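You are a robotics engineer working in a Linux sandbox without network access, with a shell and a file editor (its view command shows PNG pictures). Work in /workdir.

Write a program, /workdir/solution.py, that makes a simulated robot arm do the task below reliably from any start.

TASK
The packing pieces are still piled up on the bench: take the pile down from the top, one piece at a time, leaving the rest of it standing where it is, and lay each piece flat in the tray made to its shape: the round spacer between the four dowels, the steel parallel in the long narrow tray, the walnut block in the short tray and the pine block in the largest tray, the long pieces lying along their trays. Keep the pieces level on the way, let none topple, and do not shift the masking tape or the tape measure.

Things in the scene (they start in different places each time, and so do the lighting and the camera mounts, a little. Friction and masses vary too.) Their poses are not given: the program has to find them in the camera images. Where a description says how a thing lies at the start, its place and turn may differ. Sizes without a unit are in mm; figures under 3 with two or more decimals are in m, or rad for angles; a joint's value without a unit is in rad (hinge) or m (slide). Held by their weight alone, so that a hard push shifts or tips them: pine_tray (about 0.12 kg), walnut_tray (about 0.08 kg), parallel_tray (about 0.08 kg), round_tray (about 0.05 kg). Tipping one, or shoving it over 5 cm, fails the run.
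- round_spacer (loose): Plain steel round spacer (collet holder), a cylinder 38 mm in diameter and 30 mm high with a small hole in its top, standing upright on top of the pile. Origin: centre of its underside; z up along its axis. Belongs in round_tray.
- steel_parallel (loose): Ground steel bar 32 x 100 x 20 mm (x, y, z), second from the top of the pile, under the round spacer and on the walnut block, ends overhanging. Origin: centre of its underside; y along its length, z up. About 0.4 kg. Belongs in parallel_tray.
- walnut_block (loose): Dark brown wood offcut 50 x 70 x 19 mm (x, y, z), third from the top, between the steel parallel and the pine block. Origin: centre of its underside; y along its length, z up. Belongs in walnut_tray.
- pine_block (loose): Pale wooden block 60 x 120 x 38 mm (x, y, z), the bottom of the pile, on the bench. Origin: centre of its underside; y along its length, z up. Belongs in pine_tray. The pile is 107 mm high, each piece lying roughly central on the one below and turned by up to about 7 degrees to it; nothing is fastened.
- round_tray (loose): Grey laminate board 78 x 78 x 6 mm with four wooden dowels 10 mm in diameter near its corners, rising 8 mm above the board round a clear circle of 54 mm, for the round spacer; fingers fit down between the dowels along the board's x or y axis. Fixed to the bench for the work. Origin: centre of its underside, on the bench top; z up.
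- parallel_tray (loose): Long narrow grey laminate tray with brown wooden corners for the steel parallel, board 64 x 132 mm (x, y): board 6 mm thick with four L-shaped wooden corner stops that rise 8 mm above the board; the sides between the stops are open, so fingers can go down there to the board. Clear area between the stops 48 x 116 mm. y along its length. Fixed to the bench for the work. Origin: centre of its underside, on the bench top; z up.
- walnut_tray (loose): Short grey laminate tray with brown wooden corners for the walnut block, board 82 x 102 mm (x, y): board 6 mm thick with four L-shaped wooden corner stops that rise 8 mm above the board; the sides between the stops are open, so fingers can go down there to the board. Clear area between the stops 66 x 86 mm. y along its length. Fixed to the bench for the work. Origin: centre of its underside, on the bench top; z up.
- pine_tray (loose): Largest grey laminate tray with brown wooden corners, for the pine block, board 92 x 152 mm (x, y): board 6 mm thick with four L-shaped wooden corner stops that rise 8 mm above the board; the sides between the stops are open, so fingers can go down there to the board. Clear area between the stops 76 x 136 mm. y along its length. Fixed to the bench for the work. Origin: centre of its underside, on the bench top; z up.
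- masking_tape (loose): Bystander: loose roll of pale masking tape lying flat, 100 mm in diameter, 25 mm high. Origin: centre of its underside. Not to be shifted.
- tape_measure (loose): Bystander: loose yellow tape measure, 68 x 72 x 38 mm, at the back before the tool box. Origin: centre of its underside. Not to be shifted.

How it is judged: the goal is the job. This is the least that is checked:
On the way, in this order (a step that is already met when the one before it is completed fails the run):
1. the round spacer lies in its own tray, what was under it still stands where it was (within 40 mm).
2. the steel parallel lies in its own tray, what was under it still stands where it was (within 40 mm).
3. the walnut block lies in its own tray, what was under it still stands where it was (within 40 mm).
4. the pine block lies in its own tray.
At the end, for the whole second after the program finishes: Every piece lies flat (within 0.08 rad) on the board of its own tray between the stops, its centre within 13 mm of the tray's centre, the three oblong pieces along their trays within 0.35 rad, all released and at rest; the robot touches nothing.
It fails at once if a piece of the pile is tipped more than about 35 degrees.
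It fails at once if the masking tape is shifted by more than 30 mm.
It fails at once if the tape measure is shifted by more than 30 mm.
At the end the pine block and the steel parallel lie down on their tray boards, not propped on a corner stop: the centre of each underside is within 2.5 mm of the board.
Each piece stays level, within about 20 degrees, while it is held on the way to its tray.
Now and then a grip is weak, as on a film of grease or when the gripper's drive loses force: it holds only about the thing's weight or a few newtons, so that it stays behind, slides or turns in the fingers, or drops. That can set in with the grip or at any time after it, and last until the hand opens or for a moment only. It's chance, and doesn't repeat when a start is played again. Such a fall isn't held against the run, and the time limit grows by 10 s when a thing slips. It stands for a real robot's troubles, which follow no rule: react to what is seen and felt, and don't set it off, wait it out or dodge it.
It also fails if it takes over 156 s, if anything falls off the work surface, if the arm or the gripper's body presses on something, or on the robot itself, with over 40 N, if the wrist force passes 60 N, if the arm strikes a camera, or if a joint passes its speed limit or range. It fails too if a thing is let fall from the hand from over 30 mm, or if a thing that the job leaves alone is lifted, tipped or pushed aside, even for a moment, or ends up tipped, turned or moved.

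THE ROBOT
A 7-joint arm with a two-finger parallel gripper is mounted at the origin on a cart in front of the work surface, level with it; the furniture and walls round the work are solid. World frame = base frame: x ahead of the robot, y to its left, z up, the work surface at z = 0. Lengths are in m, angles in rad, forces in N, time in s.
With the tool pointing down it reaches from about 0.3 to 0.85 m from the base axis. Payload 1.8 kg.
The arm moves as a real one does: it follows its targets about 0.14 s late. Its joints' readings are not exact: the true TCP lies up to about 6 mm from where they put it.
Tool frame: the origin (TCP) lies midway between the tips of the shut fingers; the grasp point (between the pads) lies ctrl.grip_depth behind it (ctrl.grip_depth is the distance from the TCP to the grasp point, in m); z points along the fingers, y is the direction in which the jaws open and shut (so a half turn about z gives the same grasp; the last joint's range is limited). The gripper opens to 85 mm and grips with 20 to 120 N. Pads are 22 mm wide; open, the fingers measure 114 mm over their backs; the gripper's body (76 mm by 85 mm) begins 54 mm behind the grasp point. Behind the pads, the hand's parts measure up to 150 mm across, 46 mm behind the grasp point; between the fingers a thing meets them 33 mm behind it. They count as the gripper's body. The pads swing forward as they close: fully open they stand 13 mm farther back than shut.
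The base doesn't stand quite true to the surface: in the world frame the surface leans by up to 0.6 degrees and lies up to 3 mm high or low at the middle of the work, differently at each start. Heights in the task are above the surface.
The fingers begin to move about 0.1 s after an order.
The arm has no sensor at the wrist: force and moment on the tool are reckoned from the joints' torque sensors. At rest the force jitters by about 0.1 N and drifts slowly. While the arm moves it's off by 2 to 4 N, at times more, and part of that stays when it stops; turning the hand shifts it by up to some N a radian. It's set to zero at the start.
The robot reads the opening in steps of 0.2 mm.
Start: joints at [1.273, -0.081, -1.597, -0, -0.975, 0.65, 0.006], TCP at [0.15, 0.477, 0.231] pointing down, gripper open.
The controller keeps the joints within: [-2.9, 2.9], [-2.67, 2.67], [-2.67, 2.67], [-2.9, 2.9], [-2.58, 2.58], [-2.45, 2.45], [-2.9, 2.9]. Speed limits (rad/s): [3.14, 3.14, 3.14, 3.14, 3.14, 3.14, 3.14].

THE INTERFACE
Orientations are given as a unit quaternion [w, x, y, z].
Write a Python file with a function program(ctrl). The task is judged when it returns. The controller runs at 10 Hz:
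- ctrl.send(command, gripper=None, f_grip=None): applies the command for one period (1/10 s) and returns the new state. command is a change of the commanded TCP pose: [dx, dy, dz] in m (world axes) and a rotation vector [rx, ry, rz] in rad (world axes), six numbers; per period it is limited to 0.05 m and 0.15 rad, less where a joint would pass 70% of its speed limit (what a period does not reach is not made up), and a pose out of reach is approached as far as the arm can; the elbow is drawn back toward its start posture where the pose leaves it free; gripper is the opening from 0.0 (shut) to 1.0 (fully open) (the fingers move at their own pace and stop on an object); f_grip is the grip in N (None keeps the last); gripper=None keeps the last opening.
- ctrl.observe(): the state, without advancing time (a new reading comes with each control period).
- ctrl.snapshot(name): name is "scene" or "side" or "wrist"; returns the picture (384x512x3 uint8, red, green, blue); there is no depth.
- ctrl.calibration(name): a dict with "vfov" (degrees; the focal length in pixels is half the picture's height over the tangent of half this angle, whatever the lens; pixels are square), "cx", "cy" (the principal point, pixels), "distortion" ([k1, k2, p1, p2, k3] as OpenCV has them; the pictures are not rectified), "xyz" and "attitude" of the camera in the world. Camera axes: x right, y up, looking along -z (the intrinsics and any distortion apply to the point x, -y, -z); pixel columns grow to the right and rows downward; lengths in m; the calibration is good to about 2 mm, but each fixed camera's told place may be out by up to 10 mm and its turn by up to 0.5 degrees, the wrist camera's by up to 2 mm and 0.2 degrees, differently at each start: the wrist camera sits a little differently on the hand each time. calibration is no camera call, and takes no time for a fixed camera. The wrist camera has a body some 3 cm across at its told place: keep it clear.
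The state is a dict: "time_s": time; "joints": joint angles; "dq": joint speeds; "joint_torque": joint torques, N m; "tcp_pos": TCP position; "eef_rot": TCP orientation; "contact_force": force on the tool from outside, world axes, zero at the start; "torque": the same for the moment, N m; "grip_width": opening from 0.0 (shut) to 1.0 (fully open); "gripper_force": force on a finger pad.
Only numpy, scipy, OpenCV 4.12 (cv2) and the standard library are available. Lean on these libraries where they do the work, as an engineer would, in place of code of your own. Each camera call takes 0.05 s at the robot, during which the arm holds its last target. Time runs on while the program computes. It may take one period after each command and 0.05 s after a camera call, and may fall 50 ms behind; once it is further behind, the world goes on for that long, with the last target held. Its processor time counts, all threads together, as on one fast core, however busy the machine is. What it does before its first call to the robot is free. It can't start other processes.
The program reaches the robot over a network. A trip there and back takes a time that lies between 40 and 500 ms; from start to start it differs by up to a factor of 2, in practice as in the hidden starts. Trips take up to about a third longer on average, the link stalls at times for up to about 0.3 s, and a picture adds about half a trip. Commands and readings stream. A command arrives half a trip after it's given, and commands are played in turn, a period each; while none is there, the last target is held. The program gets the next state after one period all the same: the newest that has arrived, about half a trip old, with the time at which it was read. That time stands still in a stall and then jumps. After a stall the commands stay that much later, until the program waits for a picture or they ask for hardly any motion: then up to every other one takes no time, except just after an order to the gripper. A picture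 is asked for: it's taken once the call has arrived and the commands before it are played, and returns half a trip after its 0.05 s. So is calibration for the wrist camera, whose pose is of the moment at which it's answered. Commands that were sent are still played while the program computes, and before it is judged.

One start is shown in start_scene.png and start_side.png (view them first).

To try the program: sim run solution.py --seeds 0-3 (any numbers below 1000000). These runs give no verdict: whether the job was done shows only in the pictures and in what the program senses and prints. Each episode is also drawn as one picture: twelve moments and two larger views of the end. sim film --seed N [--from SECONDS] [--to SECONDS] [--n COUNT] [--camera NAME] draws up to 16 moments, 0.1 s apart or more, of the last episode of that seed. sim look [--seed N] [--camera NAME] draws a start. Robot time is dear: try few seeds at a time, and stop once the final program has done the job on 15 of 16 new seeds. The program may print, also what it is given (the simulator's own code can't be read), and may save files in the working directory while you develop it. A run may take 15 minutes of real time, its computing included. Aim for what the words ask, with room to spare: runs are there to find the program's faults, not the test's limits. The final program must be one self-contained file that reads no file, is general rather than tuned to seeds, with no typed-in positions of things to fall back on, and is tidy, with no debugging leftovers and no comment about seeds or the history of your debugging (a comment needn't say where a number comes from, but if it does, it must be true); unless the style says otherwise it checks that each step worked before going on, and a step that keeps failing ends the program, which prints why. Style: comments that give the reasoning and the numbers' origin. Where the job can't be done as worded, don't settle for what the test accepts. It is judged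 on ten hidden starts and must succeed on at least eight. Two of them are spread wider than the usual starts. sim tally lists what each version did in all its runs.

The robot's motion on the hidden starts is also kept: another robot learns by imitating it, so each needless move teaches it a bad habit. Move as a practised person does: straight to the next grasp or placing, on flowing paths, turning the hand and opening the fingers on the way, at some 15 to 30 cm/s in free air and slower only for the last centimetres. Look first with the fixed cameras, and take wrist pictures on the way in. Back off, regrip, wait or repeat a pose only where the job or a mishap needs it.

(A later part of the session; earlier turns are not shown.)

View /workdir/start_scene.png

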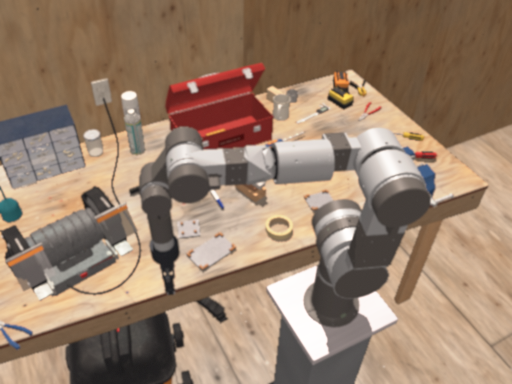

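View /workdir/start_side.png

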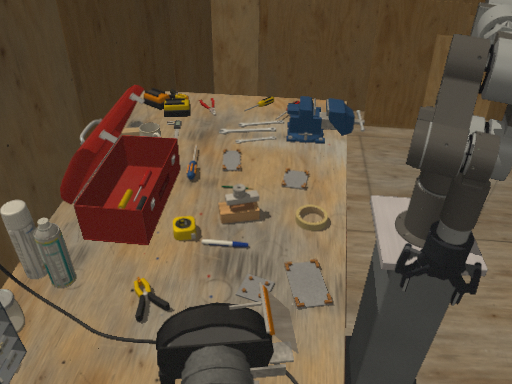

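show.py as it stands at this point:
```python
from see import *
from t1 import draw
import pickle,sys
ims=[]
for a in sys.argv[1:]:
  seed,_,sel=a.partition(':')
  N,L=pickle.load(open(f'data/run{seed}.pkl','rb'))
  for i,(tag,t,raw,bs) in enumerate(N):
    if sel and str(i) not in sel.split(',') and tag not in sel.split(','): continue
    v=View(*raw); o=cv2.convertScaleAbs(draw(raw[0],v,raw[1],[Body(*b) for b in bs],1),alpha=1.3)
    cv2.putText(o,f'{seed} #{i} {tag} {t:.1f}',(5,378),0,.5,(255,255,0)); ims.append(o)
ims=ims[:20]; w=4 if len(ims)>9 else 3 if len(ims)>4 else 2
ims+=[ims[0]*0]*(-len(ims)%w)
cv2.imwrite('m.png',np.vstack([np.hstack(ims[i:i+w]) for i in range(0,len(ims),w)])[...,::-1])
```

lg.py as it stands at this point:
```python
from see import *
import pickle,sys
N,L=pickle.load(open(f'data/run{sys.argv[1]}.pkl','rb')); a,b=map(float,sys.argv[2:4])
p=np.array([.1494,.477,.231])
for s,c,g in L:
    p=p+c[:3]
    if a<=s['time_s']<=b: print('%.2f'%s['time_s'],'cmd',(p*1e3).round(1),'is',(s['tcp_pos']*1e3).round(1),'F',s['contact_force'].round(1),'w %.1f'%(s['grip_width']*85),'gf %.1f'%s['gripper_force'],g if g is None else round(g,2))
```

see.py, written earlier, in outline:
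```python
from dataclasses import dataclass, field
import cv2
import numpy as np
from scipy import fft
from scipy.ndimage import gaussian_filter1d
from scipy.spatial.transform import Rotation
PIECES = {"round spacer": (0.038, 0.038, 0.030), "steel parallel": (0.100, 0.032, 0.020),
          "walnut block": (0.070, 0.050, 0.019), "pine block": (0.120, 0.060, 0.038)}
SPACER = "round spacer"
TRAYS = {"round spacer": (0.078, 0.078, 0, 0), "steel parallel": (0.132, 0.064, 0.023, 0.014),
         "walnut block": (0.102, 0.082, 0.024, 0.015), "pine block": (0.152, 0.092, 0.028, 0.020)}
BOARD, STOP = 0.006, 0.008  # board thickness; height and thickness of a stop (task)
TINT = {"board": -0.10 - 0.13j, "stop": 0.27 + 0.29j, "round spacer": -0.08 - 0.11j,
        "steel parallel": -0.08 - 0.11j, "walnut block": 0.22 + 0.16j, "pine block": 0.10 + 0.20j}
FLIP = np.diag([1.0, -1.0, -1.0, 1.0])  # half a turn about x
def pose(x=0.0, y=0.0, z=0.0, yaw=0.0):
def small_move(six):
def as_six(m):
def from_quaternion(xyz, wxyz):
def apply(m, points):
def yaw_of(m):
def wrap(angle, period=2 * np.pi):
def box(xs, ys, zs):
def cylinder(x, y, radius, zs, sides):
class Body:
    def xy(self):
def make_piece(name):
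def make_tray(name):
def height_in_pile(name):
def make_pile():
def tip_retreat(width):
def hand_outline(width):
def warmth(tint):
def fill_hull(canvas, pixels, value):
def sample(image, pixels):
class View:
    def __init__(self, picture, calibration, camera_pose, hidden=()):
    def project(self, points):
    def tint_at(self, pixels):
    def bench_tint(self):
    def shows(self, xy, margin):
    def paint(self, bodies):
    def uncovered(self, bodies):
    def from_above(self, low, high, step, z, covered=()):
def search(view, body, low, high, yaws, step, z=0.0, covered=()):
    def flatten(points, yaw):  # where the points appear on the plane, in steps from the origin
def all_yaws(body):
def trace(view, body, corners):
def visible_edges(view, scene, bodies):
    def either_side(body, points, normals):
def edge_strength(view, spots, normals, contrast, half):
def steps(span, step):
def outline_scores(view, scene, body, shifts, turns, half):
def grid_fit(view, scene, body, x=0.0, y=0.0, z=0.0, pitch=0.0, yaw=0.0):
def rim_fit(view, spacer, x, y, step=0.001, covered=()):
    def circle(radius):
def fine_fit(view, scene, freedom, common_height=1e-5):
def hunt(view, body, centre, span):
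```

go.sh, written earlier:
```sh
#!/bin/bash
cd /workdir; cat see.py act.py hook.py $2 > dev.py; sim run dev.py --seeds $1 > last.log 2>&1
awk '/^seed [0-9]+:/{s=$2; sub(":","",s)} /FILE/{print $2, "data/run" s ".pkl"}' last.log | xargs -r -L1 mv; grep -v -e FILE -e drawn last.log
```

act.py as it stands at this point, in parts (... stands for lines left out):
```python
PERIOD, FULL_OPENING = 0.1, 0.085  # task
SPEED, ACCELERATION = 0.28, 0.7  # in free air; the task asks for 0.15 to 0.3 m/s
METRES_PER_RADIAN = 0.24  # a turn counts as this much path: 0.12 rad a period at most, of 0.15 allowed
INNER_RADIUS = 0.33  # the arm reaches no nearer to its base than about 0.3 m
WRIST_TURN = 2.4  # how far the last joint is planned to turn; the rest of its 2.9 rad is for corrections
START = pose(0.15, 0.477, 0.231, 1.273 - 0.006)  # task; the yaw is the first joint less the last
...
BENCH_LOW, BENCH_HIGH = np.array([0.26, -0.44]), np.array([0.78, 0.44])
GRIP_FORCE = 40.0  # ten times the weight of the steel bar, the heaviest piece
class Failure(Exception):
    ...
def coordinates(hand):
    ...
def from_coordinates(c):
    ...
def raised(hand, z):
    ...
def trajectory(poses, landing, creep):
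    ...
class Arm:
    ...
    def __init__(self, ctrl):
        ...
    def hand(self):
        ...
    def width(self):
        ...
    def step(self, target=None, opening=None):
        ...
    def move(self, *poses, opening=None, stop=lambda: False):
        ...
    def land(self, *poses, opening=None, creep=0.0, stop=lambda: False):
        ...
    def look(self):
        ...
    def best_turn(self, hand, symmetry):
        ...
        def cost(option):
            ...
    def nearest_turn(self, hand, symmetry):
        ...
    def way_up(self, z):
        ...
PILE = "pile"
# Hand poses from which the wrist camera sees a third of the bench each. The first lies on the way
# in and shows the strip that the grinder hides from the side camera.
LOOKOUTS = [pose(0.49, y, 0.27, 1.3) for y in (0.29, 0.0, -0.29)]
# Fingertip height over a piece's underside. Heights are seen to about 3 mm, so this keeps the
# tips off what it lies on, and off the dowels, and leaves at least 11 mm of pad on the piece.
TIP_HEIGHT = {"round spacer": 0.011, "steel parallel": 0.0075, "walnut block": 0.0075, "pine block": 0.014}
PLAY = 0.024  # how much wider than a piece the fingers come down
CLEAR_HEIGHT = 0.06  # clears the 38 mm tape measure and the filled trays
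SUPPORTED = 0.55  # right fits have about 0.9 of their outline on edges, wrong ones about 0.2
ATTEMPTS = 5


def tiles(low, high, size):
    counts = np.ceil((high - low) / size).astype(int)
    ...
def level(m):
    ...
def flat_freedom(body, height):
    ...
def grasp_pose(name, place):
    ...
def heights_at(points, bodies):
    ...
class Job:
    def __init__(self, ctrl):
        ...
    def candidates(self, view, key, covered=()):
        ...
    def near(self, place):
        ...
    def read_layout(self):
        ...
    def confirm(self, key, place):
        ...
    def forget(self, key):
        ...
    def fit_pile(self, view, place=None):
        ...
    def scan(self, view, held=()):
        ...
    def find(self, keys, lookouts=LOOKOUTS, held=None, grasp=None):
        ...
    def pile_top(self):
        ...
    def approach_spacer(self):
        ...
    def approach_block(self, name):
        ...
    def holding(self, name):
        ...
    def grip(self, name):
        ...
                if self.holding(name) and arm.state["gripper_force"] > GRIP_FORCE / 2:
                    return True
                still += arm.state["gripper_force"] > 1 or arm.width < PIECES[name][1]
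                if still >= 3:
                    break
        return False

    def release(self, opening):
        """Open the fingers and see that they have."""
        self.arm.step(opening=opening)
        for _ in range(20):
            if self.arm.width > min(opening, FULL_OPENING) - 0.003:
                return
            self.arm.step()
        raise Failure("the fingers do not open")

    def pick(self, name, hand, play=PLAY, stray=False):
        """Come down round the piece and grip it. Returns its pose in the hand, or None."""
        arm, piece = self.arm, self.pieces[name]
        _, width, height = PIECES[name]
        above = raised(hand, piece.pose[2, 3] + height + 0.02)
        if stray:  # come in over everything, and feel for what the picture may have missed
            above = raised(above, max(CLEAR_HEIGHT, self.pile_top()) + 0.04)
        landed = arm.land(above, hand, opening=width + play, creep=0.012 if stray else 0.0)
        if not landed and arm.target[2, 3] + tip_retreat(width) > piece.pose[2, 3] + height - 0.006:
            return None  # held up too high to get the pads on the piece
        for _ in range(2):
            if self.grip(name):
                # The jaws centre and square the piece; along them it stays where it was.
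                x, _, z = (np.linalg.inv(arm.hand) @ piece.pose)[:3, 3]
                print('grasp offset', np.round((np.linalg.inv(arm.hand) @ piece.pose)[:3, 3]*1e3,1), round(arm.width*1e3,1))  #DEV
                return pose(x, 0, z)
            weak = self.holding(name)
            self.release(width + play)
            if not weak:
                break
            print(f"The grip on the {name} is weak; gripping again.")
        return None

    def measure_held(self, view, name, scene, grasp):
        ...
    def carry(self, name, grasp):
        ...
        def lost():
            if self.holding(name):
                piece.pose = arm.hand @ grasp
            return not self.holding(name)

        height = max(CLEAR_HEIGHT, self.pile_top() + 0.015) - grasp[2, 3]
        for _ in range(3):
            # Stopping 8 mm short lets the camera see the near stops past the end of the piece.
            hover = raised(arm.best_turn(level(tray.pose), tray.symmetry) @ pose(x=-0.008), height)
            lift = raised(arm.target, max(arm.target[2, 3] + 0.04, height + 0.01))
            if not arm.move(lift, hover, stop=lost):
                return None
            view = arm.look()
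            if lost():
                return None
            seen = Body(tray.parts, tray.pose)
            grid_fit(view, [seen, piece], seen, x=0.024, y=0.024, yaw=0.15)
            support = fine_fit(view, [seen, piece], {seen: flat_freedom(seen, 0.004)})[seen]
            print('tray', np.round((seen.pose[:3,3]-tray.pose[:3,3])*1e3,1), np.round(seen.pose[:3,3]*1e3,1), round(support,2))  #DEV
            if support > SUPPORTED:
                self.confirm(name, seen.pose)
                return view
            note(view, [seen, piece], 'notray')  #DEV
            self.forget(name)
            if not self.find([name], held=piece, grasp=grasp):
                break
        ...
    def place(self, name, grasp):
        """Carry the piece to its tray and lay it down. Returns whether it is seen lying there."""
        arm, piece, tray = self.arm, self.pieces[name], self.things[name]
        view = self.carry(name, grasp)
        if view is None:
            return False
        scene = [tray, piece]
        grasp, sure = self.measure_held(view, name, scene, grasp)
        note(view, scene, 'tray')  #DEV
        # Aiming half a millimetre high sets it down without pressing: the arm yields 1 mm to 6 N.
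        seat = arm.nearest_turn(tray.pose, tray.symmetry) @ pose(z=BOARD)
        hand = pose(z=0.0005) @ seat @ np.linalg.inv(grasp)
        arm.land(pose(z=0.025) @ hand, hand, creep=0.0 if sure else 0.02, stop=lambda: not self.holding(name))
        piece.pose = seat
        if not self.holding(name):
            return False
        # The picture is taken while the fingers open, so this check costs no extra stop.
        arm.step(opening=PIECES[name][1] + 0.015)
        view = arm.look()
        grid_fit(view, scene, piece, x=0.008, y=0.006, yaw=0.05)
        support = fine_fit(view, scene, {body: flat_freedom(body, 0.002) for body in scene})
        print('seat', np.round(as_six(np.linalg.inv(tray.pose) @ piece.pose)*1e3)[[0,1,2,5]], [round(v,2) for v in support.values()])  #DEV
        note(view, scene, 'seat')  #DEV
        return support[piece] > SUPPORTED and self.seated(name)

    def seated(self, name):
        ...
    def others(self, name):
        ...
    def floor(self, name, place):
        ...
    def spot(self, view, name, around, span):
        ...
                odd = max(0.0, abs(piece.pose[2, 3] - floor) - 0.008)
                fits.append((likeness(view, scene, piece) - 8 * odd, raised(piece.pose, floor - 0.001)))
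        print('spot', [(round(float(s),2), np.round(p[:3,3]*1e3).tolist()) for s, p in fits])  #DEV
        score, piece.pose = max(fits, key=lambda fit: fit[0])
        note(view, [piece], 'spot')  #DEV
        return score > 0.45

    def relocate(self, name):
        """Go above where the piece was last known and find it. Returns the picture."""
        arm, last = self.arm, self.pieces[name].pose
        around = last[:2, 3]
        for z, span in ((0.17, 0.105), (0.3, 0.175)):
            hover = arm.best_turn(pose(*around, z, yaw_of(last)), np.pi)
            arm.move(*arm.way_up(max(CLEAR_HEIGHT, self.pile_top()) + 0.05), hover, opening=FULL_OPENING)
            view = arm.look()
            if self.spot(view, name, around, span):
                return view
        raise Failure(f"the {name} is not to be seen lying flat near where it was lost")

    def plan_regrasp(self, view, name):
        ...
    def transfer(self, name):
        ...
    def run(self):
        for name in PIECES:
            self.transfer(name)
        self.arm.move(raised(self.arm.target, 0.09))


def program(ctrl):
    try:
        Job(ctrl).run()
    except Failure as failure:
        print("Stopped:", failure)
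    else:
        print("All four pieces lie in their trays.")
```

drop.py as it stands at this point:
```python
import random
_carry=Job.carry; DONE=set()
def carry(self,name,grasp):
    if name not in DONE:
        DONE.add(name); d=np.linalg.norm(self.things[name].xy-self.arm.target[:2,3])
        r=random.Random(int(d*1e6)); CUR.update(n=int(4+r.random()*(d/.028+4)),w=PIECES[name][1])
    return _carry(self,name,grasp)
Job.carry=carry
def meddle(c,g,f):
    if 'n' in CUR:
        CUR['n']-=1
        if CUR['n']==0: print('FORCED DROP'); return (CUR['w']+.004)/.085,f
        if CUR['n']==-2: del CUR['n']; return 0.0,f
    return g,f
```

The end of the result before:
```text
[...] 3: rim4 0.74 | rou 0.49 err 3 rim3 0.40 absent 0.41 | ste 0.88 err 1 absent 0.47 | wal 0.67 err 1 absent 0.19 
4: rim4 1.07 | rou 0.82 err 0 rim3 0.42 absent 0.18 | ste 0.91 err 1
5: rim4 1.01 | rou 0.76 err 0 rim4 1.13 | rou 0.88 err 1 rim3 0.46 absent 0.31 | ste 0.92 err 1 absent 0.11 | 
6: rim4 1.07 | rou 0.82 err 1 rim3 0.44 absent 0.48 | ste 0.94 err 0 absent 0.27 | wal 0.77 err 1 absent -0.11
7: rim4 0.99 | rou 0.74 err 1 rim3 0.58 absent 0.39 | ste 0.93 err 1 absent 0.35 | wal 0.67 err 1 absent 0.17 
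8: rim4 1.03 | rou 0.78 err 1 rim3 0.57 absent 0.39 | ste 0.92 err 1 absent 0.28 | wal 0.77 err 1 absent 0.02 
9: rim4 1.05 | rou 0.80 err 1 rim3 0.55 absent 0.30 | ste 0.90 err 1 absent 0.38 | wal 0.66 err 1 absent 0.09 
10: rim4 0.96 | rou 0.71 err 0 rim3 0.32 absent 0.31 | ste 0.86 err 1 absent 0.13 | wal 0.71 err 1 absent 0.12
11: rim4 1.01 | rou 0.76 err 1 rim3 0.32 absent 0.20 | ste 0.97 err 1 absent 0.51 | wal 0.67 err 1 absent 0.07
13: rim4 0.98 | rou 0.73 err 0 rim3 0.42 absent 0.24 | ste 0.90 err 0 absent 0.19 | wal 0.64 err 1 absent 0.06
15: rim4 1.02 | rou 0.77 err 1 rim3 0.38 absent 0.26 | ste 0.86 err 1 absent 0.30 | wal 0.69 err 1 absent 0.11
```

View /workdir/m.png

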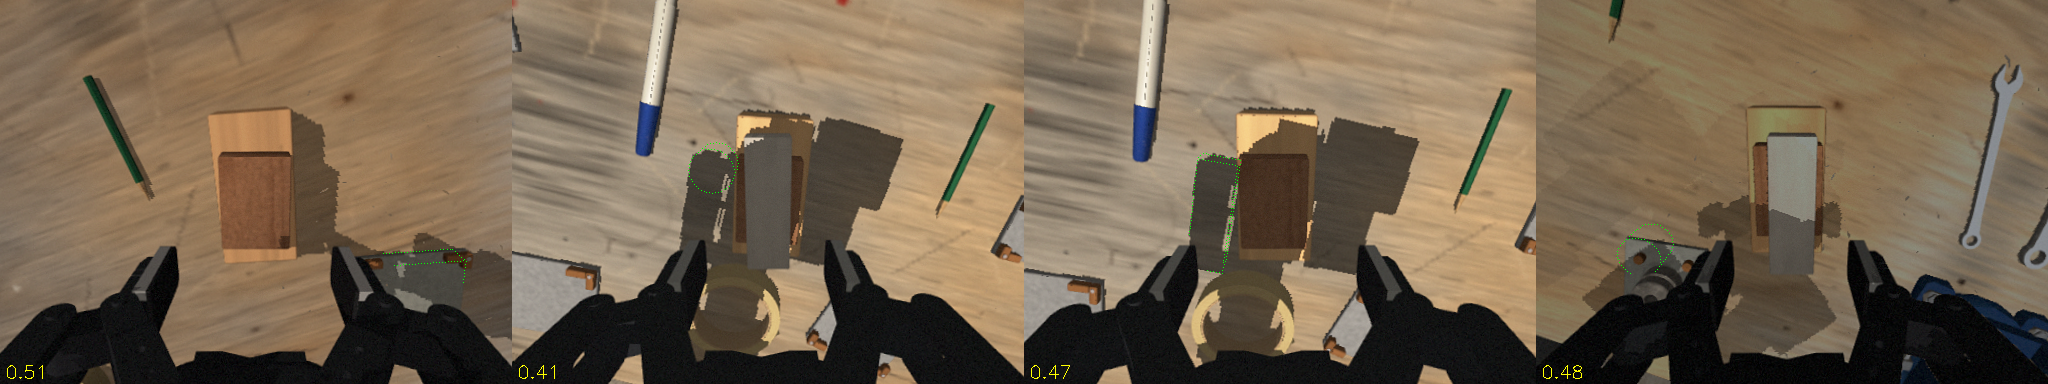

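```bash
cd /workdir; python3 - <<'E'
s=open('act.py').read()
def rep(a,b):
    global s
    assert s.count(a)==1,a
    s=s.replace(a,b)
a=s.index("    def spot("); b=s.index("    def relocate")
s=s[:a]+'''    def fits_near(self, view, name, centre, span, covered):
        """Scored poses for a stray piece that lies about flat, within span of centre and at about
        its height. In recorded pictures the right pose scored from 0.6, wrong ones mostly under 0.5."""
        piece = self.pieces[name]
        if name == SPACER:
            piece.pose = centre
            rim_fit(view, piece, span, span, step=max(0.001, span / 70), covered=covered)
            piece.pose = raised(piece.pose, min(self.floor(name, piece.pose), centre[2, 3] + BOARD + STOP))
            score = rim_fit(view, piece, 0.006, 0.006, covered=covered)
            return [(score - 0.15, piece.pose)]  # the offset brings it to the blocks' scale
        fits = []
        for place in [centre] + hunt(view, piece, centre[:3, 3], span):
            piece.pose = place
            scene = sorted(self.others(name) + [piece], key=lambda body: body.pose[2, 3] + 0.02 * (body is piece))
            grid_fit(view, scene, piece, x=0.012, y=0.008, z=0.006, yaw=0.15)
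            fine_fit(view, scene, {piece: flat_freedom(piece, 0.008)})
            # A wrong shape can be made to fit by a wrong height, so an odd height counts against it.
            floor = self.floor(name, piece.pose)
            odd = max(0.0, abs(piece.pose[2, 3] - floor) - 0.008)
            fits.append((likeness(view, scene, piece) - 8 * odd, raised(piece.pose, floor - 0.001)))
        return fits

    def spot(self, view, name, around, span):
        """Look for a stray piece on the bench near a place, and on what is left of the pile."""
        pile, stack = self.things[PILE], [self.pieces[key] for key in self.stacked]
        fits = self.fits_near(view, name, pose(*around, pile.pose[2, 3]), span, stack)
        if stack and np.linalg.norm(around - pile.xy) < span + 0.05:
            fits += self.fits_near(view, name, stack[-1].pose @ pose(z=PIECES[self.stacked[-1]][2]), 0.04, [])
        print('spot', [(round(float(s),2), np.round(p[:3,3]*1e3).tolist()) for s, p in fits])  #DEV
        score, self.pieces[name].pose = max(fits, key=lambda fit: fit[0])
        note(view, [self.pieces[name]], 'spot')  #DEV
        return score > 0.5

'''+s[b:]
rep('''    def release(self, opening):
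        """Open the fingers and see that they have."""
        self.arm.step(opening=opening)
''','''    def await_opening(self, opening):
        """See that the fingers have opened as they were told."""
''')
rep("            self.release(width + play)\n","            arm.step(opening=width + play)\n            self.await_opening(width + play)\n")
rep("""        arm.step(opening=PIECES[name][1] + 0.015)
        view = arm.look()
""","""        opening = PIECES[name][1] + RELEASE_PLAY
        arm.step(opening=opening)
        view = arm.look()
        self.await_opening(opening)
""")
rep("PLAY = 0.024  # how much wider than a piece the fingers come down\n","""PLAY = 0.024  # how much wider than a piece the fingers come down; the pine block leaves no more
RELEASE_PLAY = 0.015  # enough for the few mm that the hand strays sideways as it starts to rise
""")
rep("""            self.forget(name)
            if not""","""            self.forget(name)
            self.scan(view, [piece])
            if not""")
rep("""            self.transfer(name)
""","""            self.transfer(name)
            offset = np.linalg.norm(self.pieces[name].xy - self.things[name].xy)
            print(f"The {name} lies in its tray, {offset * 1000:.0f} mm off centre.")
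""")
rep('print("All four pieces lie in their trays.")','print("Done.")')
open('act.py','w').write(s)
E
sed 's/name not in DONE/name not in DONE and (name!=SPACER or ODD)/; s/^_carry=/ODD=True\n_carry=/; s/CUR.update(n=int(4+r.random()\*(d\/.028+4))/CUR.update(n=3 if name==SPACER else int(4+r.random()*(d\/.028+4))/' drop.py > drop2.py
./go.sh 16-18 drop2.py | grep -v -e " pile \[" -e "grasp off" -e " tray \[" | cut -c1-200; ./go.sh 19-22 | grep -v "grasp off"| cut -c1-200;  python3 show.py 16:spot 17:spot 18:spot
```

View /workdir/m.png

```text
seed 16: ran (41.92 s, 4.41 s of it while the program computed)
  peaks (forces smoothed over 0.04 s; joint_speed as a share of its limit): {'wrist_N': 6.58, 'joint_speed': 0.37}
  printed:
    7.0 FORCED DROP
    7.9 The round spacer is not in its tray; looking for it.
    9.3 spot [(0.41, [484.0, 54.0, -1.0]), (0.84, [536.0, -28.0, 76.0])]
    9.3 regrasp 0.0 0.024
    15.7 held [ 2.3  0.1 -9.3  0.   1.1  0. ] 0.68
    17.9 seat [-2. -0.  5. -3.] [(0.91), (0.72)]
    17.9 The round spacer lies in its tray, 2 mm off centre.
    23.9 FORCED DROP
    24.8 The steel parallel is not in its tray; looking for it.
    26.3 spot [(0.18, [458.0, -149.0, 5.0]), (-0.65, [521.0, -20.0, 55.0]), (-0.73, [536.0, -41.0, 55.0]), (0.39, [408.0, -173.0, 12.0]), (-0.64, [547.0, -28.0, 55.0]), (-0.25, [556.0, -75.0, 36.0])]
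    28.5 spot [(0.16, [436.0, -149.0, -1.0]), (-0.02, [576.0, -253.0, 33.0]), (0.55, [609.0, -284.0, 4.0]), (0.52, [602.0, -280.0, 4.0]), (-0.09, [585.0, -263.0, 33.0]), (0.43, [582.0, -297.0, -2.0]),
    28.5 regrasp 0.0 0.024
    35.5 The steel parallel is not in its tray; looking for it.
    36.9 spot [(0.21, [619.0, -276.0, 4.0]), (0.05, [585.0, -246.0, 33.0]), (0.25, [571.0, -237.0, 5.0]), (0.15, [594.0, -245.0, 33.0]), (0.05, [580.0, -254.0, 33.0]), (-0.02, [581.0, -252.0, 33.0])]
    39.1 spot [(0.18, [591.0, -275.0, 4.0]), (0.21, [768.0, -199.0, -2.0]), (0.21, [794.0, -192.0, -2.0]), (0.19, [795.0, -212.0, 10.0]), (0.22, [795.0, -205.0, -2.0]), (0.14, [803.0, -140.0, 0.0])]
    39.1 Stopped: the steel parallel is not to be seen lying flat near where it was lost
seed 17: ran (71.77 s, 3.17 s of it while the program computed)
  peaks (forces smoothed over 0.04 s; joint_speed as a share of its limit): {'wrist_N': 8.37, 'joint_speed': 0.36}
  printed:
    5.3 FORCED DROP
    6.1 The round spacer is not in its tray; looking for it.
    7.4 spot [(0.42, [335.0, 311.0, -2.0]), (0.86, [425.0, 294.0, 75.0])]
    7.4 regrasp 0.0 0.024
    14.6 held [ 0.6  0.3 -9.6 -0.   1.2 -0. ] 0.91
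    16.8 seat [ 0.  0.  6. -4.] [(0.92), (0.91)]
    16.8 The round spacer lies in its tray, 0 mm off centre.
    23.6 FORCED DROP
    24.4 The steel parallel is not in its tray; looking for it.
    25.9 spot [(-0.01, [377.0, 61.0, -1.0]), (0.66, [408.0, 62.0, -3.0]), (-0.14, [387.0, -79.0, -2.0]), (-0.08, [365.0, -32.0, -3.0]), (0.03, [408.0, 8.0, -3.0]), (-0.16, [406.0, -36.0, -0.0])]
    25.9 regrasp 0.0 0.024
    32.9 held [-4.9  0.3 -7.3 -0.   0.5  0.5] 0.98
    34.9 seat [-0.  1.  5.  8.] [(0.74), (0.92)]
    34.9 The steel parallel lies in its tray, 1 mm off centre.
    41.4 FORCED DROP
    42.2 The walnut block is not in its tray; looking for it.
    43.7 spot [(0.07, [434.0, 295.0, 35.0]), (0.03, [441.0, 303.0, 35.0]), (0.15, [433.0, 307.0, 35.0]), (0.13, [429.0, 298.0, 35.0]), (0.39, [428.0, 287.0, 35.0]), (0.45, [429.0, 290.0, 35.0]), (0.78
    43.7 regrasp 0.0 0.024
    50.2 held [ 1.9  0.3 -3.9 -0.   1.9 -1.9] 0.99
    52.1 seat [-0. -1.  5.  0.] [(0.67), (1.0)]
    52.1 The walnut block lies in its tray, 1 mm off centre.
    58.4 FORCED DROP
    59.1 The pine block is not in its tray; looking for it.
    60.7 spot [(0.05, [494.0, 160.0, 5.0]), (0.9, [492.0, 151.0, -3.0]), (0.43, [501.0, 161.0, -3.0]), (0.17, [531.0, 195.0, -2.0]), (0.1, [534.0, 152.0, -2.0]), (0.12, [449.0, 147.0, -3.0])]
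    60.7 regrasp 0.0 0.024
    67.0 held [ 2.8  0.3 -9.  -0.   3.   1. ] 0.93
    68.9 seat [-1. -1.  5.  1.] [(0.81), (0.94)]
    68.9 The pine block lies in its tray, 1 mm off centre.
    70.3 Done.
seed 18: ran (77.96 s, 3.67 s of it while the program computed)
  peaks (forces smoothed over 0.04 s; joint_speed as a share of its limit): {'wrist_N': 7.79, 'joint_speed': 0.39}
  printed:
    2.8 scan round spacer 0.73 1.0 [0.463 0.358]
    7.9 FORCED DROP
    8.8 The round spacer is not in its tray; looking for it.
    10.2 spot [(0.5, [594.0, 140.0, -1.0]), (0.76, [600.0, 244.0, 76.0])]
    10.2 regrasp 0.0 0.024
    16.4    slid 0.46 0.39 [   3.   -0.  -27.    0. -690.    0.]
    16.4    slid 0.46 0.49 [   1.    0.  -21.   -0. -161.    0.]
    16.4    slid 0.46 0.49 [  2.  -0. -16.   0.  52.  -0.]
    16.4    slid 0.46 0.18 [-21.  -0.  -1.  -0.  82.   0.]
    16.4    slid 0.46 0.18 [-22.   0.   5.  -0. 373.  -0.]
    16.4 held [ 0.4  0.6 -9.9  0.   0.1  0. ] 0.46
    20.3 seat [ 0.  0.  7. -3.] [(0.97), (0.62)]
    20.3 The round spacer lies in its tray, 0 mm off centre.
    25.8 FORCED DROP
    26.7 The steel parallel is not in its tray; looking for it.
    28.2 spot [(0.13, [575.0, 234.0, 55.0]), (0.29, [558.0, 203.0, -2.0]), (-0.43, [570.0, 243.0, 55.0]), (-0.0, [709.0, 136.0, 1.0]), (-0.51, [612.0, 243.0, 55.0]), (0.22, [488.0, 117.0, -1.0]), (0.8
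    28.2 regrasp 0.0 0.024
    36.1 held [-0.1 -0.3 -7.9  0.   0.4  0.1] 0.99
    38.2 seat [-1.00e+00  1.00e+00  6.00e+00 -3.14e+03] [(0.78), (0.97)]
    38.2 The steel parallel lies in its tray, 1 mm off centre.
    44.8 FORCED DROP
    45.7 The walnut block is not in its tray; looking for it.
    47.3 spot [(0.27, [586.0, 236.0, 36.0]), (0.09, [622.0, 252.0, 36.0]), (0.13, [548.0, 243.0, 36.0]), (-0.19, [631.0, 245.0, 36.0]), (0.08, [622.0, 238.0, 36.0]), (-0.18, [694.0, 123.0, -2.0]), (0.
    47.3 regrasp 0.0 0.024
    54.5 held [-0.8 -0.3 -4.2  0.   0.6 -0.3] 0.94
    56.6 seat [-2.  2.  5.  3.] [(0.7), (0.96)]
    56.6 The walnut block lies in its tray, 3 mm off centre.
    63.1 FORCED DROP
    64.0 The pine block is not in its tray; looking for it.
    65.5 spot [(0.15, [616.0, 175.0, -2.0]), (0.92, [614.0, 193.0, -2.0]), (0.55, [630.0, 196.0, -2.0]), (0.92, [614.0, 193.0, -2.0]), (0.92, [614.0, 193.0, -2.0]), (0.39, [579.0, 185.0, -2.0])]
    65.5 regrasp 0.0 0.024
    73.0 held [ 2.2 -0.4 -9.   0.   0.5  2.6] 0.91
    75.0 seat [-1.  1.  5.  2.] [(0.84), (0.86)]
    75.0 The pine block lies in its tray, 1 mm off centre.
    76.4 Done.
3 run
seed 19: ran (42.18 s, 0.96 s of it while the program computed)
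  peaks (forces smoothed over 0.04 s; joint_speed as a share of its limit): {'wrist_N': 9.4, 'joint_speed': 0.28}
  printed:
    3.2 scan pine block 0.81 0.99 [0.485 0.315]
    5.8 pile [([645.3, 10.9, -2.4], (106.2), (0.84)), ([643.9, 16.4, 35.6], (105.9), (0.83)), ([647.2, 14.7, 54.6], (106.2), (0.87)), ([649.1, 2.8, 74.6], (105.2), (0.87))]
    10.4 tray [-1.7  1.7 -4.2] [ 383.6 -186.7   -6.6] 1.0
    10.4 held [ -0.5   0.9 -12.1  -0.    0.2   0. ] 0.85
    12.5 seat [  -2.    0.    6. 1569.] [(0.96), (0.83)]
    12.5 The round spacer lies in its tray, 2 mm off centre.
    15.0 pile [([646.3, 9.9, -5.4], (106.1), (0.99)), ([644.0, 14.7, 32.6], (103.4), (0.78)), ([648.2, 13.6, 51.6], (106.3), (1.0))]
    19.6 tray [-0.2 -1.  -3.5] [ 529.1 -297.4   -5.9] 0.92
    19.6 held [ 0.4  1.3 -7.6 -0.   0.2 -1.3] 0.86
    21.6 seat [-1.  0.  5.  1.] [(0.78), (0.94)]
    21.6 The steel parallel lies in its tray, 1 mm off centre.
    24.3 pile [([645.9, 9.9, -6.5], (106.2), (0.99)), ([644.4, 14.6, 31.5], (105.8), (0.93))]
    28.5 tray [ 0.8 -2.6 -2.8] [398.1 137.   -5.2] 0.89
    28.5 held [-0.3  0.9 -8.4  0.  -1.1  0.2] 0.96
    30.4 seat [ 0.  2.  5. -3.] [(0.71), (0.97)]
    30.4 The walnut block lies in its tray, 2 mm off centre.
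    32.7 pile [([646.9, 8.8, -6.3], (106.2), (1.0))]
    37.5 tray [-3.3 -0.1 -4.4] [481.6 314.9  -6.9] 0.94
    37.5 held [  1.4   1.  -11.8  -0.    0.2  -0.6] 0.92
    39.4 seat [-1.  2.  5. -7.] [(0.79), (0.91)]
    39.4 The pine block lies in its tray, 2 mm off centre.
    40.7 Done.
seed 20: ran (49.26 s, 0.65 s of it while the program computed)
  peaks (forces smoothed over 0.04 s; joint_speed as a share of its limit): {'wrist_N': 8.33, 'joint_speed': 0.35}
  printed:
    4.9 pile [([369.4, -369.0, -0.5], (148.2), (0.78)), ([362.9, -365.0, 37.5], (149.8), (0.95)), ([360.1, -363.2, 56.5], (144.4), (1.0)), ([358.2, -359.0, 76.5], (145.2), (0.96))]
    9.2 tray [-6.6  3.  -1.8] [ 510.8 -312.    -2.2] 0.97
    9.2 held [ -0.6  -0.2 -11.6   0.    0.5   0. ] 0.78
    11.4 seat [-1. -0.  6. -2.] [(0.95), (0.71)]
    11.4 The round spacer lies in its tray, 1 mm off centre.
    13.8 pile [([367.5, -367.6, -1.9], (148.4), (0.93)), ([360.7, -364.0, 36.1], (150.4), (0.94)), ([358.2, -362.0, 55.1], (144.3), (1.0))]
    19.8 tray [ -5.4 -13.9  -3.9] [476.  251.1  -4.4] 0.86
    19.8 held [ 1.1 -0.1 -9.   0.   0.9  0.6] 0.98
    22.0 seat [   0.    0.    5. 3140.] [(0.8), (0.99)]
    22.0 The steel parallel lies in its tray, 0 mm off centre.
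    26.0 pile [([368.1, -367.6, -3.1], (148.6), (0.92)), ([361.2, -364.5, 34.9], (150.6), (0.95))]
    32.4 tray [ -2.5 -15.7  -4.2] [590.9 325.3  -4.7] 0.86
    32.4 held [ 0.3 -0.2 -7.1  0.   0.7  1.9] 0.97
    34.4 seat [ 1.000e+00 -1.000e+00  5.000e+00 -3.136e+03] [(0.71), (0.97)]
    34.4 The walnut block lies in its tray, 1 mm off centre.
    38.5 pile [([367.6, -367.4, -3.8], (148.6), (0.99))]
    44.1 tray [ -6.4 -10.7  -2.8] [575.   14.3  -3.3] 0.92
    44.1 held [  1.   -0.1 -11.5   0.    3.6   2.1] 0.96
    46.2 seat [1.000e+00 0.000e+00 5.000e+00 3.137e+03] [(0.82), (0.97)]
    46.2 The pine block lies in its tray, 1 mm off centre.
    47.6 Done.
seed 21: ran (46.15 s, 0.78 s of it while the program computed)
  peaks (forces smoothed over 0.04 s; joint_speed as a share of its limit): {'wrist_N': 8.95, 'joint_speed': 0.35}
  printed:
    2.8 scan round spacer 0.69 1.0 [0.577 0.398]
    5.8 pile [([492.3, -196.7, -1.2], (122.5), (0.98)), ([489.5, -185.8, 36.8], (120.0), (0.78)), ([487.7, -190.0, 55.8], (117.9), (0.95)), ([482.1, -180.6, 75.8], (117.1), (0.87))]
    11.9 tray [ 0.1 -0.3  0.5] [577.  397.9  -6.3] 1.0
    11.9 held [ -0.3  -0.1 -10.9   0.    1.5   0. ] 1.0
    14.2 seat [ 1. -0.  6. -0.] [(0.93), (0.79)]
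    14.2 The round spacer lies in its tray, 1 mm off centre.
    18.0 pile [([492.6, -199.7, -1.4], (122.4), (1.0)), ([488.1, -190.5, 36.6], (122.0), (0.95)), ([488.0, -192.7, 55.6], (117.8), (1.0))]
    22.8 tray [ 1.5  1.2 -1.8] [433.8 188.5  -3. ] 0.93
    22.8 held [-0.8 -0.  -8.9 -0.   1.  -0.1] 0.99
    24.8 seat [0.000e+00 1.000e+00 4.000e+00 3.139e+03] [(0.76), (0.98)]
    24.8 The steel parallel lies in its tray, 1 mm off centre.
    27.6 pile [([493.1, -199.5, -2.4], (122.6), (0.95)), ([488.5, -190.2, 35.6], (122.0), (0.96))]
    31.9 tray [ 3.1  3.3 -1.2] [ 623.5 -289.4   -2.4] 0.87
    31.9 held [-1.4  0.  -6.4 -0.   1.9 -3.5] 0.98
    34.0 seat [-2.000e+00  1.000e+00  5.000e+00 -3.135e+03] [(0.69), (0.95)]
    34.0 The walnut block lies in its tray, 2 mm off centre.
    36.2 pile [([491.2, -197.1, -3.6], (122.7), (0.98))]
    41.2 tray [ 4.  -0.7 -2.2] [680.3 -33.4  -3.4] 0.93
    41.2 held [  1.9  -0.1 -10.7   0.    5.   -1.8] 0.91
    43.2 seat [  -0.    0.    5. 3135.] [(0.84), (0.96)]
    43.2 The pine block lies in its tray, 0 mm off centre.
    44.6 Done.
seed 22: ran (49.78 s, 1.41 s of it while the program computed)
  peaks (forces smoothed over 0.04 s; joint_speed as a share of its limit): {'wrist_N': 7.79, 'joint_speed': 0.3}
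  printed:
    2.7 scan pine block 0.78 0.99 [0.565 0.352]
    5.2 pile [([604.7, 25.3, -3.7], (102.1), (0.82)), ([603.1, 25.3, 34.3], (101.1), (0.93)), ([605.1, 26.4, 53.3], (101.7), (0.97)), ([606.5, 24.5, 73.3], (102.9), (0.72))]
    10.0 tray [ 0.7 -0.5 -2.3] [ 597.5 -354.5   -6. ] 1.0
    10.0 held [ -0.1  -0.2 -12.2   0.    0.6  -0. ] 0.7
    12.2 seat [-0.00e+00 -1.00e+00  7.00e+00  1.57e+03] [(0.97), (0.9)]
    12.2 The round spacer lies in its tray, 1 mm off centre.
    14.9 pile [([602.9, 25.4, -8.7], (101.9), (0.98)), ([600.9, 25.5, 29.3], (100.7), (0.91)), ([603.3, 26.0, 48.3], (101.6), (1.0))]
    18.3 The steel parallel is not in its tray; looking for it.
    19.6 spot [(-0.4, [584.0, 21.0, 52.0]), (-0.64, [627.0, 13.0, 52.0]), (0.21, [568.0, 15.0, -5.0]), (0.12, [595.0, 19.0, 52.0]), (0.05, [649.0, -7.0, -3.0]), (0.26, [529.0, -2.0, -5.0]), (0.95, [59
    19.6 regrasp 0.0 0.024
    26.2 tray [-0.2 -1.1 -3.4] [344.5 248.8  -7.1] 0.92
    26.2 held [ 0.2 -0.3 -9.2 -0.   1.1  0.6] 0.97
    28.2 seat [-1.  1.  5. -6.] [(0.78), (0.96)]
    28.2 The steel parallel lies in its tray, 1 mm off centre.
    30.8 pile [([604.7, 24.3, -8.8], (101.9), (0.99)), ([602.6, 23.9, 29.2], (100.9), (1.0))]
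    35.5 tray [-0.8  3.4 -1.8] [ 467.9 -302.6   -5.5] 0.9
    35.5 held [ 1.  -0.4 -9.3  0.   0.5  2.4] 0.98
    37.4 seat [ 0.  1.  5. -6.] [(0.7), (0.99)]
    37.4 The walnut block lies in its tray, 1 mm off centre.
    40.0 pile [([604.8, 25.1, -9.2], (101.9), (0.99))]
    44.9 tray [-0.2  1.3 -0.8] [564.3 353.   -8.6] 0.96
    44.9 held [  0.2  -0.3 -13.6  -0.    4.7   2.8] 0.94
    46.9 seat [ 0.  0.  5. -7.] [(0.83), (0.86)]
    46.9 The pine block lies in its tray, 0 mm off centre.
    48.3 Done.
4 run
```

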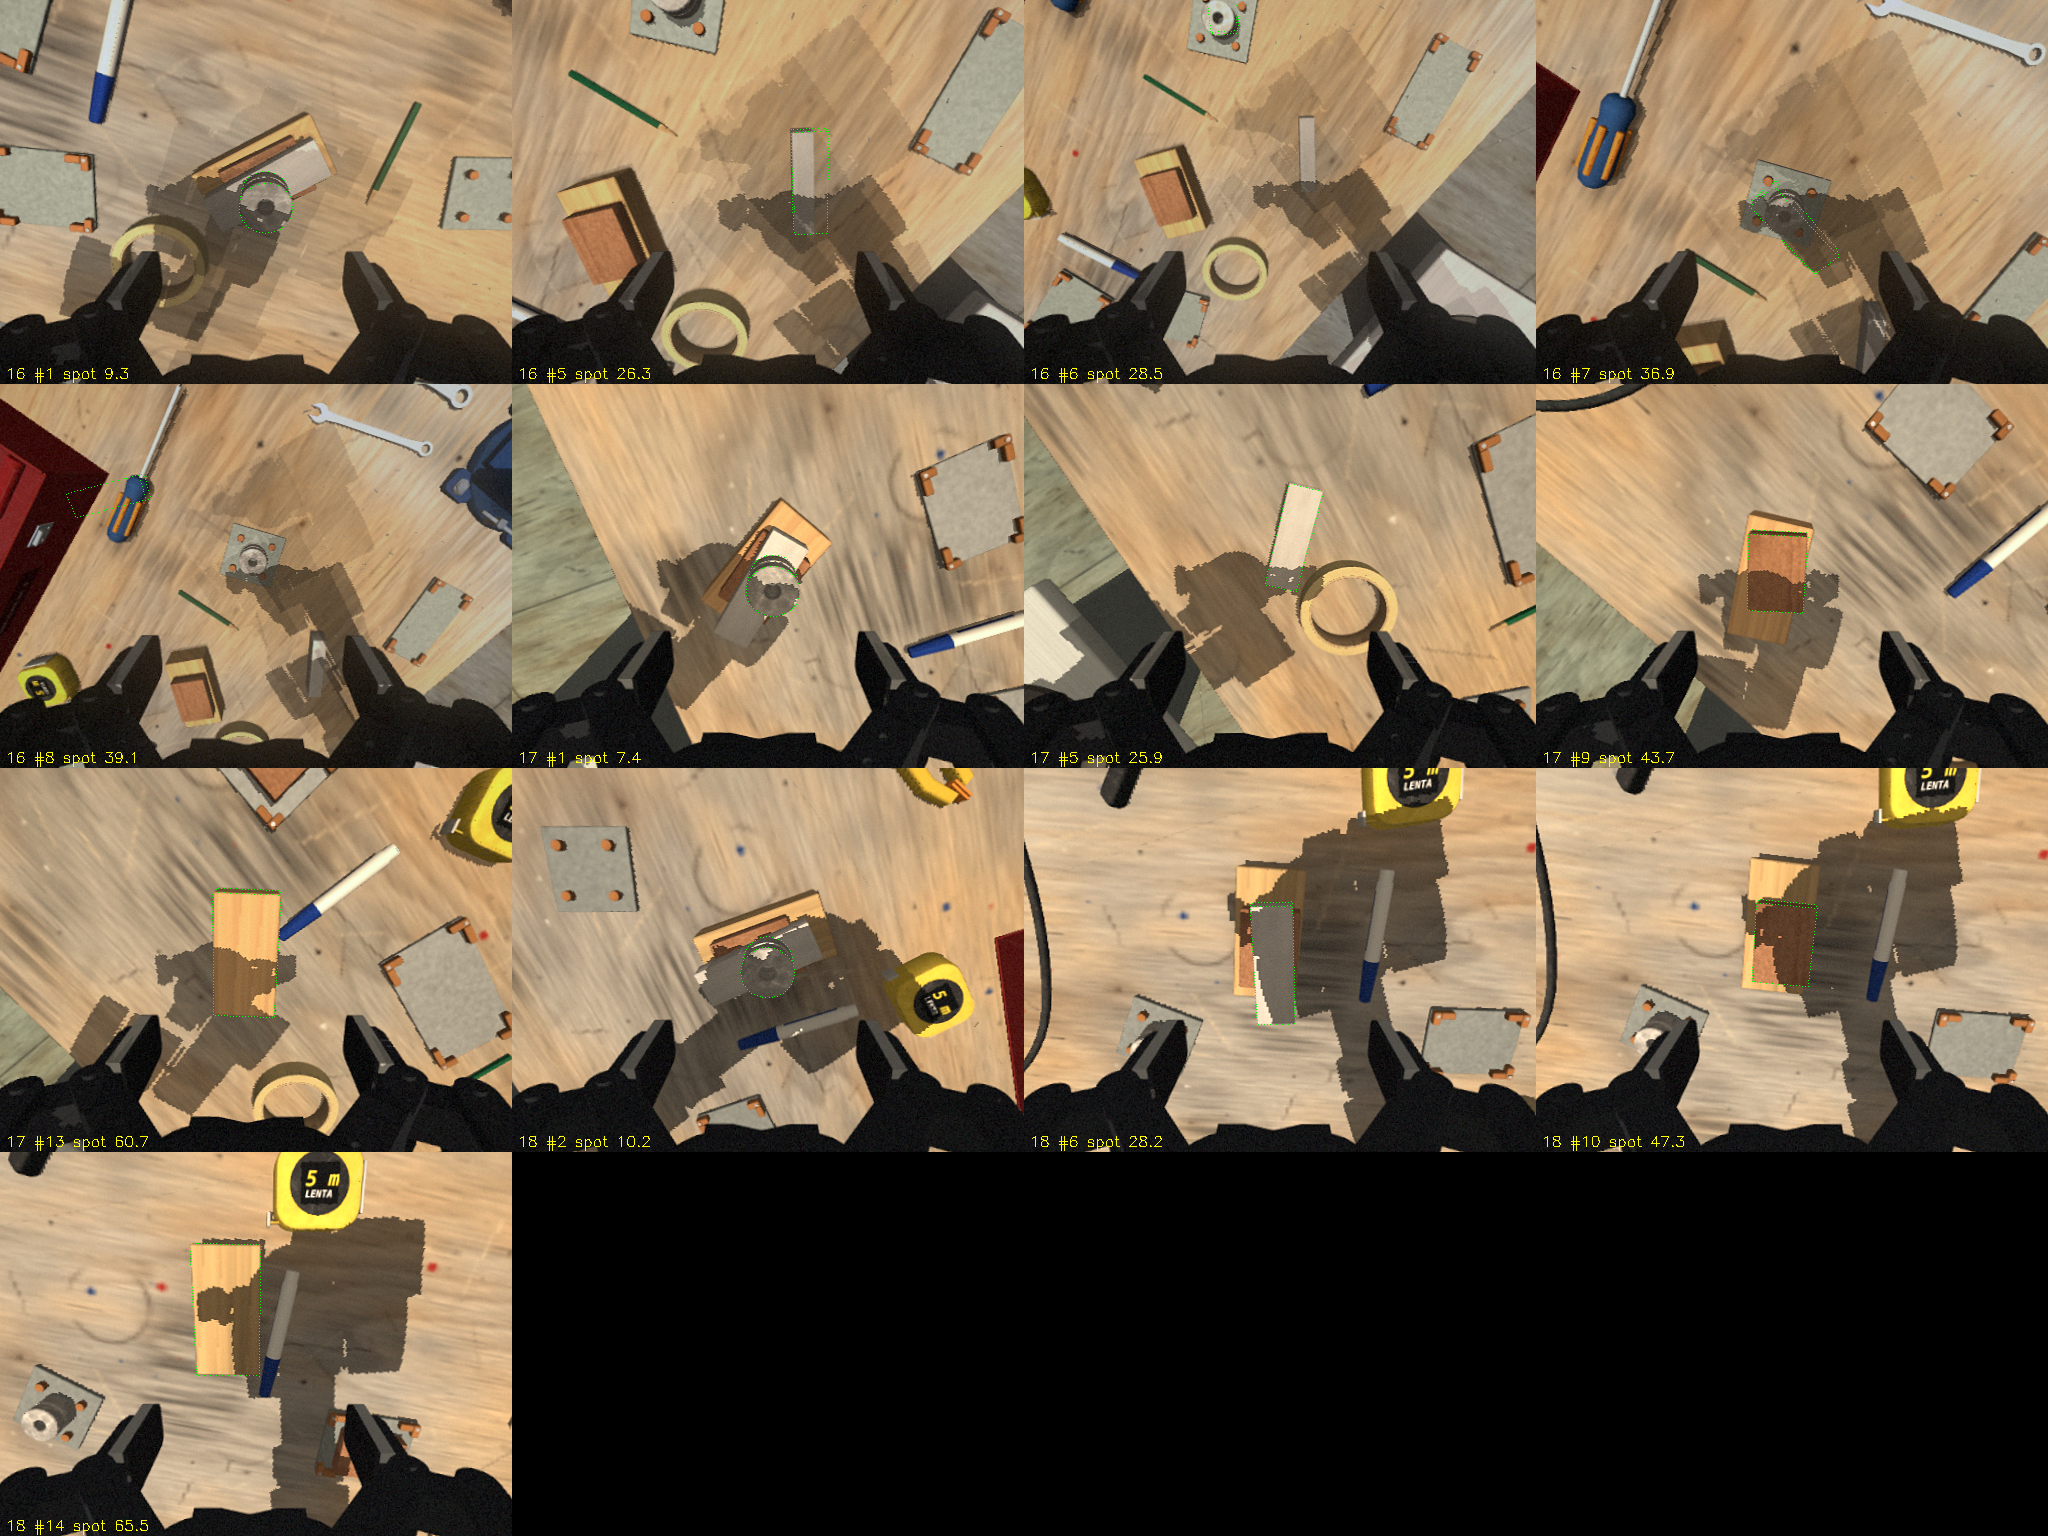

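```bash
cd /workdir; python3 lg.py 22 17 18.4; python3 - <<'E'
import pickle,numpy as np,cv2
from see import *
im=np.full((900,1800,3),255,'u1')
for k,s in enumerate((19,20,22)):
    N,L=pickle.load(open(f'data/run{s}.pkl','rb'))
    T=np.array([a['time_s'] for a,_,_ in L]);P=np.array([a['tcp_pos'] for a,_,_ in L]);W=np.array([a['grip_width'] for a,_,_ in L]);Q=np.array([a['joints'][6] for a,_,_ in L])
    T,i=np.unique(T,return_index=True);P=P[i];W=W[i];Q=Q[i]; V=np.r_[0,np.linalg.norm(np.diff(P,axis=0),axis=1)/np.diff(T)]
    y0=290+300*k; cv2.line(im,(0,y0),(1800,y0),(0,0,0))
    for y,c in ((V*800,(0,0,255)),(P[:,2]*1000,(255,0,0)),(W*80,(0,160,0)),(140+Q*45,(150,150,150))): cv2.polylines(im,[np.c_[T*36,y0-y].astype('i4')],False,c)
    print(s,'still share',np.sum(np.diff(T)[V[1:]<.01])/T[-1],'q7',Q.min(),Q.max())
cv2.imwrite('m.png',im)
E
```

View /workdir/m.png

```text
17.00 cmd [602.7  26.   60.2] is [602.9  26.3  60.7] F [-1.2 -0.1  0.5] w 56.1 gf 0.0 None
17.11 cmd [602.7  26.   60.2] is [603.   26.3  60.7] F [-1.2 -0.1  0.6] w 41.6 gf 0.0 None
17.20 cmd [602.7  26.   60.2] is [603.7  26.3  61.3] F [-1.3 -0.5 -2.2] w 30.7 gf 41.0 None
17.30 cmd [602.7  26.   60.2] is [603.7  26.3  61. ] F [-0.1 -0.7 -1.7] w 30.7 gf 41.1 None
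17.41 cmd [602.7  26.   62.4] is [603.7  26.3  61. ] F [-0.6 -0.7  2.4] w 30.7 gf 41.6 None
17.50 cmd [602.7  26.   65.8] is [603.6  26.3  60.8] F [-0.  -0.5  1.4] w 31.4 gf 17.0 None
17.60 cmd [602.7  26.   71.4] is [603.6  26.3  60.8] F [-0.2 -0.5  1.1] w 31.4 gf 16.2 None
17.68 cmd [602.6  26.1  80.7] is [603.6  26.3  60.8] F [-0.1 -0.8  1. ] w 31.4 gf 16.2 None
17.80 cmd [595.6  31.9  91.1] is [602.9  26.3  60.9] F [ 1.3 -0.7  0.3] w 31.4 gf 16.0 None
17.89 cmd [579.7  45.   95.6] is [598.2  26.1  63. ] F [-1.1  0.4 -2.4] w 31.4 gf 14.5 None
18.01 cmd [560.3  61.1  96.4] is [598.   26.   74.4] F [-0.6 -0.8 -0.7] w 27.7 gf 0.0 None
18.10 cmd [540.2  77.7  95.3] is [598.   29.1  87.8] F [ 0.2 -2.5 -1.7] w 13.2 gf 0.0 None
18.18 cmd [528.2  87.7  94.6] is [591.3  38.4  98.5] F [-0.  -1.2  1.5] w 0.7 gf 0.0 None
18.31 cmd [523.2  91.9  94.3] is [568.3  57.  101.2] F [ 1.7 -1.3  0.3] w 0.0 gf 0.0 None
18.40 cmd [523.2  91.9  96.5] is [550.5  71.9 101.1] F [ 0.1 -0.3 -0.6] w 0.0 gf 0.0 None
19 still share 0.23214430472409806 q7 -2.208085690903007 0.006199610764066847
20 still share 0.2212298006295906 q7 -0.9624287329678025 2.2658710374200637
22 still share 0.22701067932425667 q7 -2.3782093143218677 0.006201135084103917
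```

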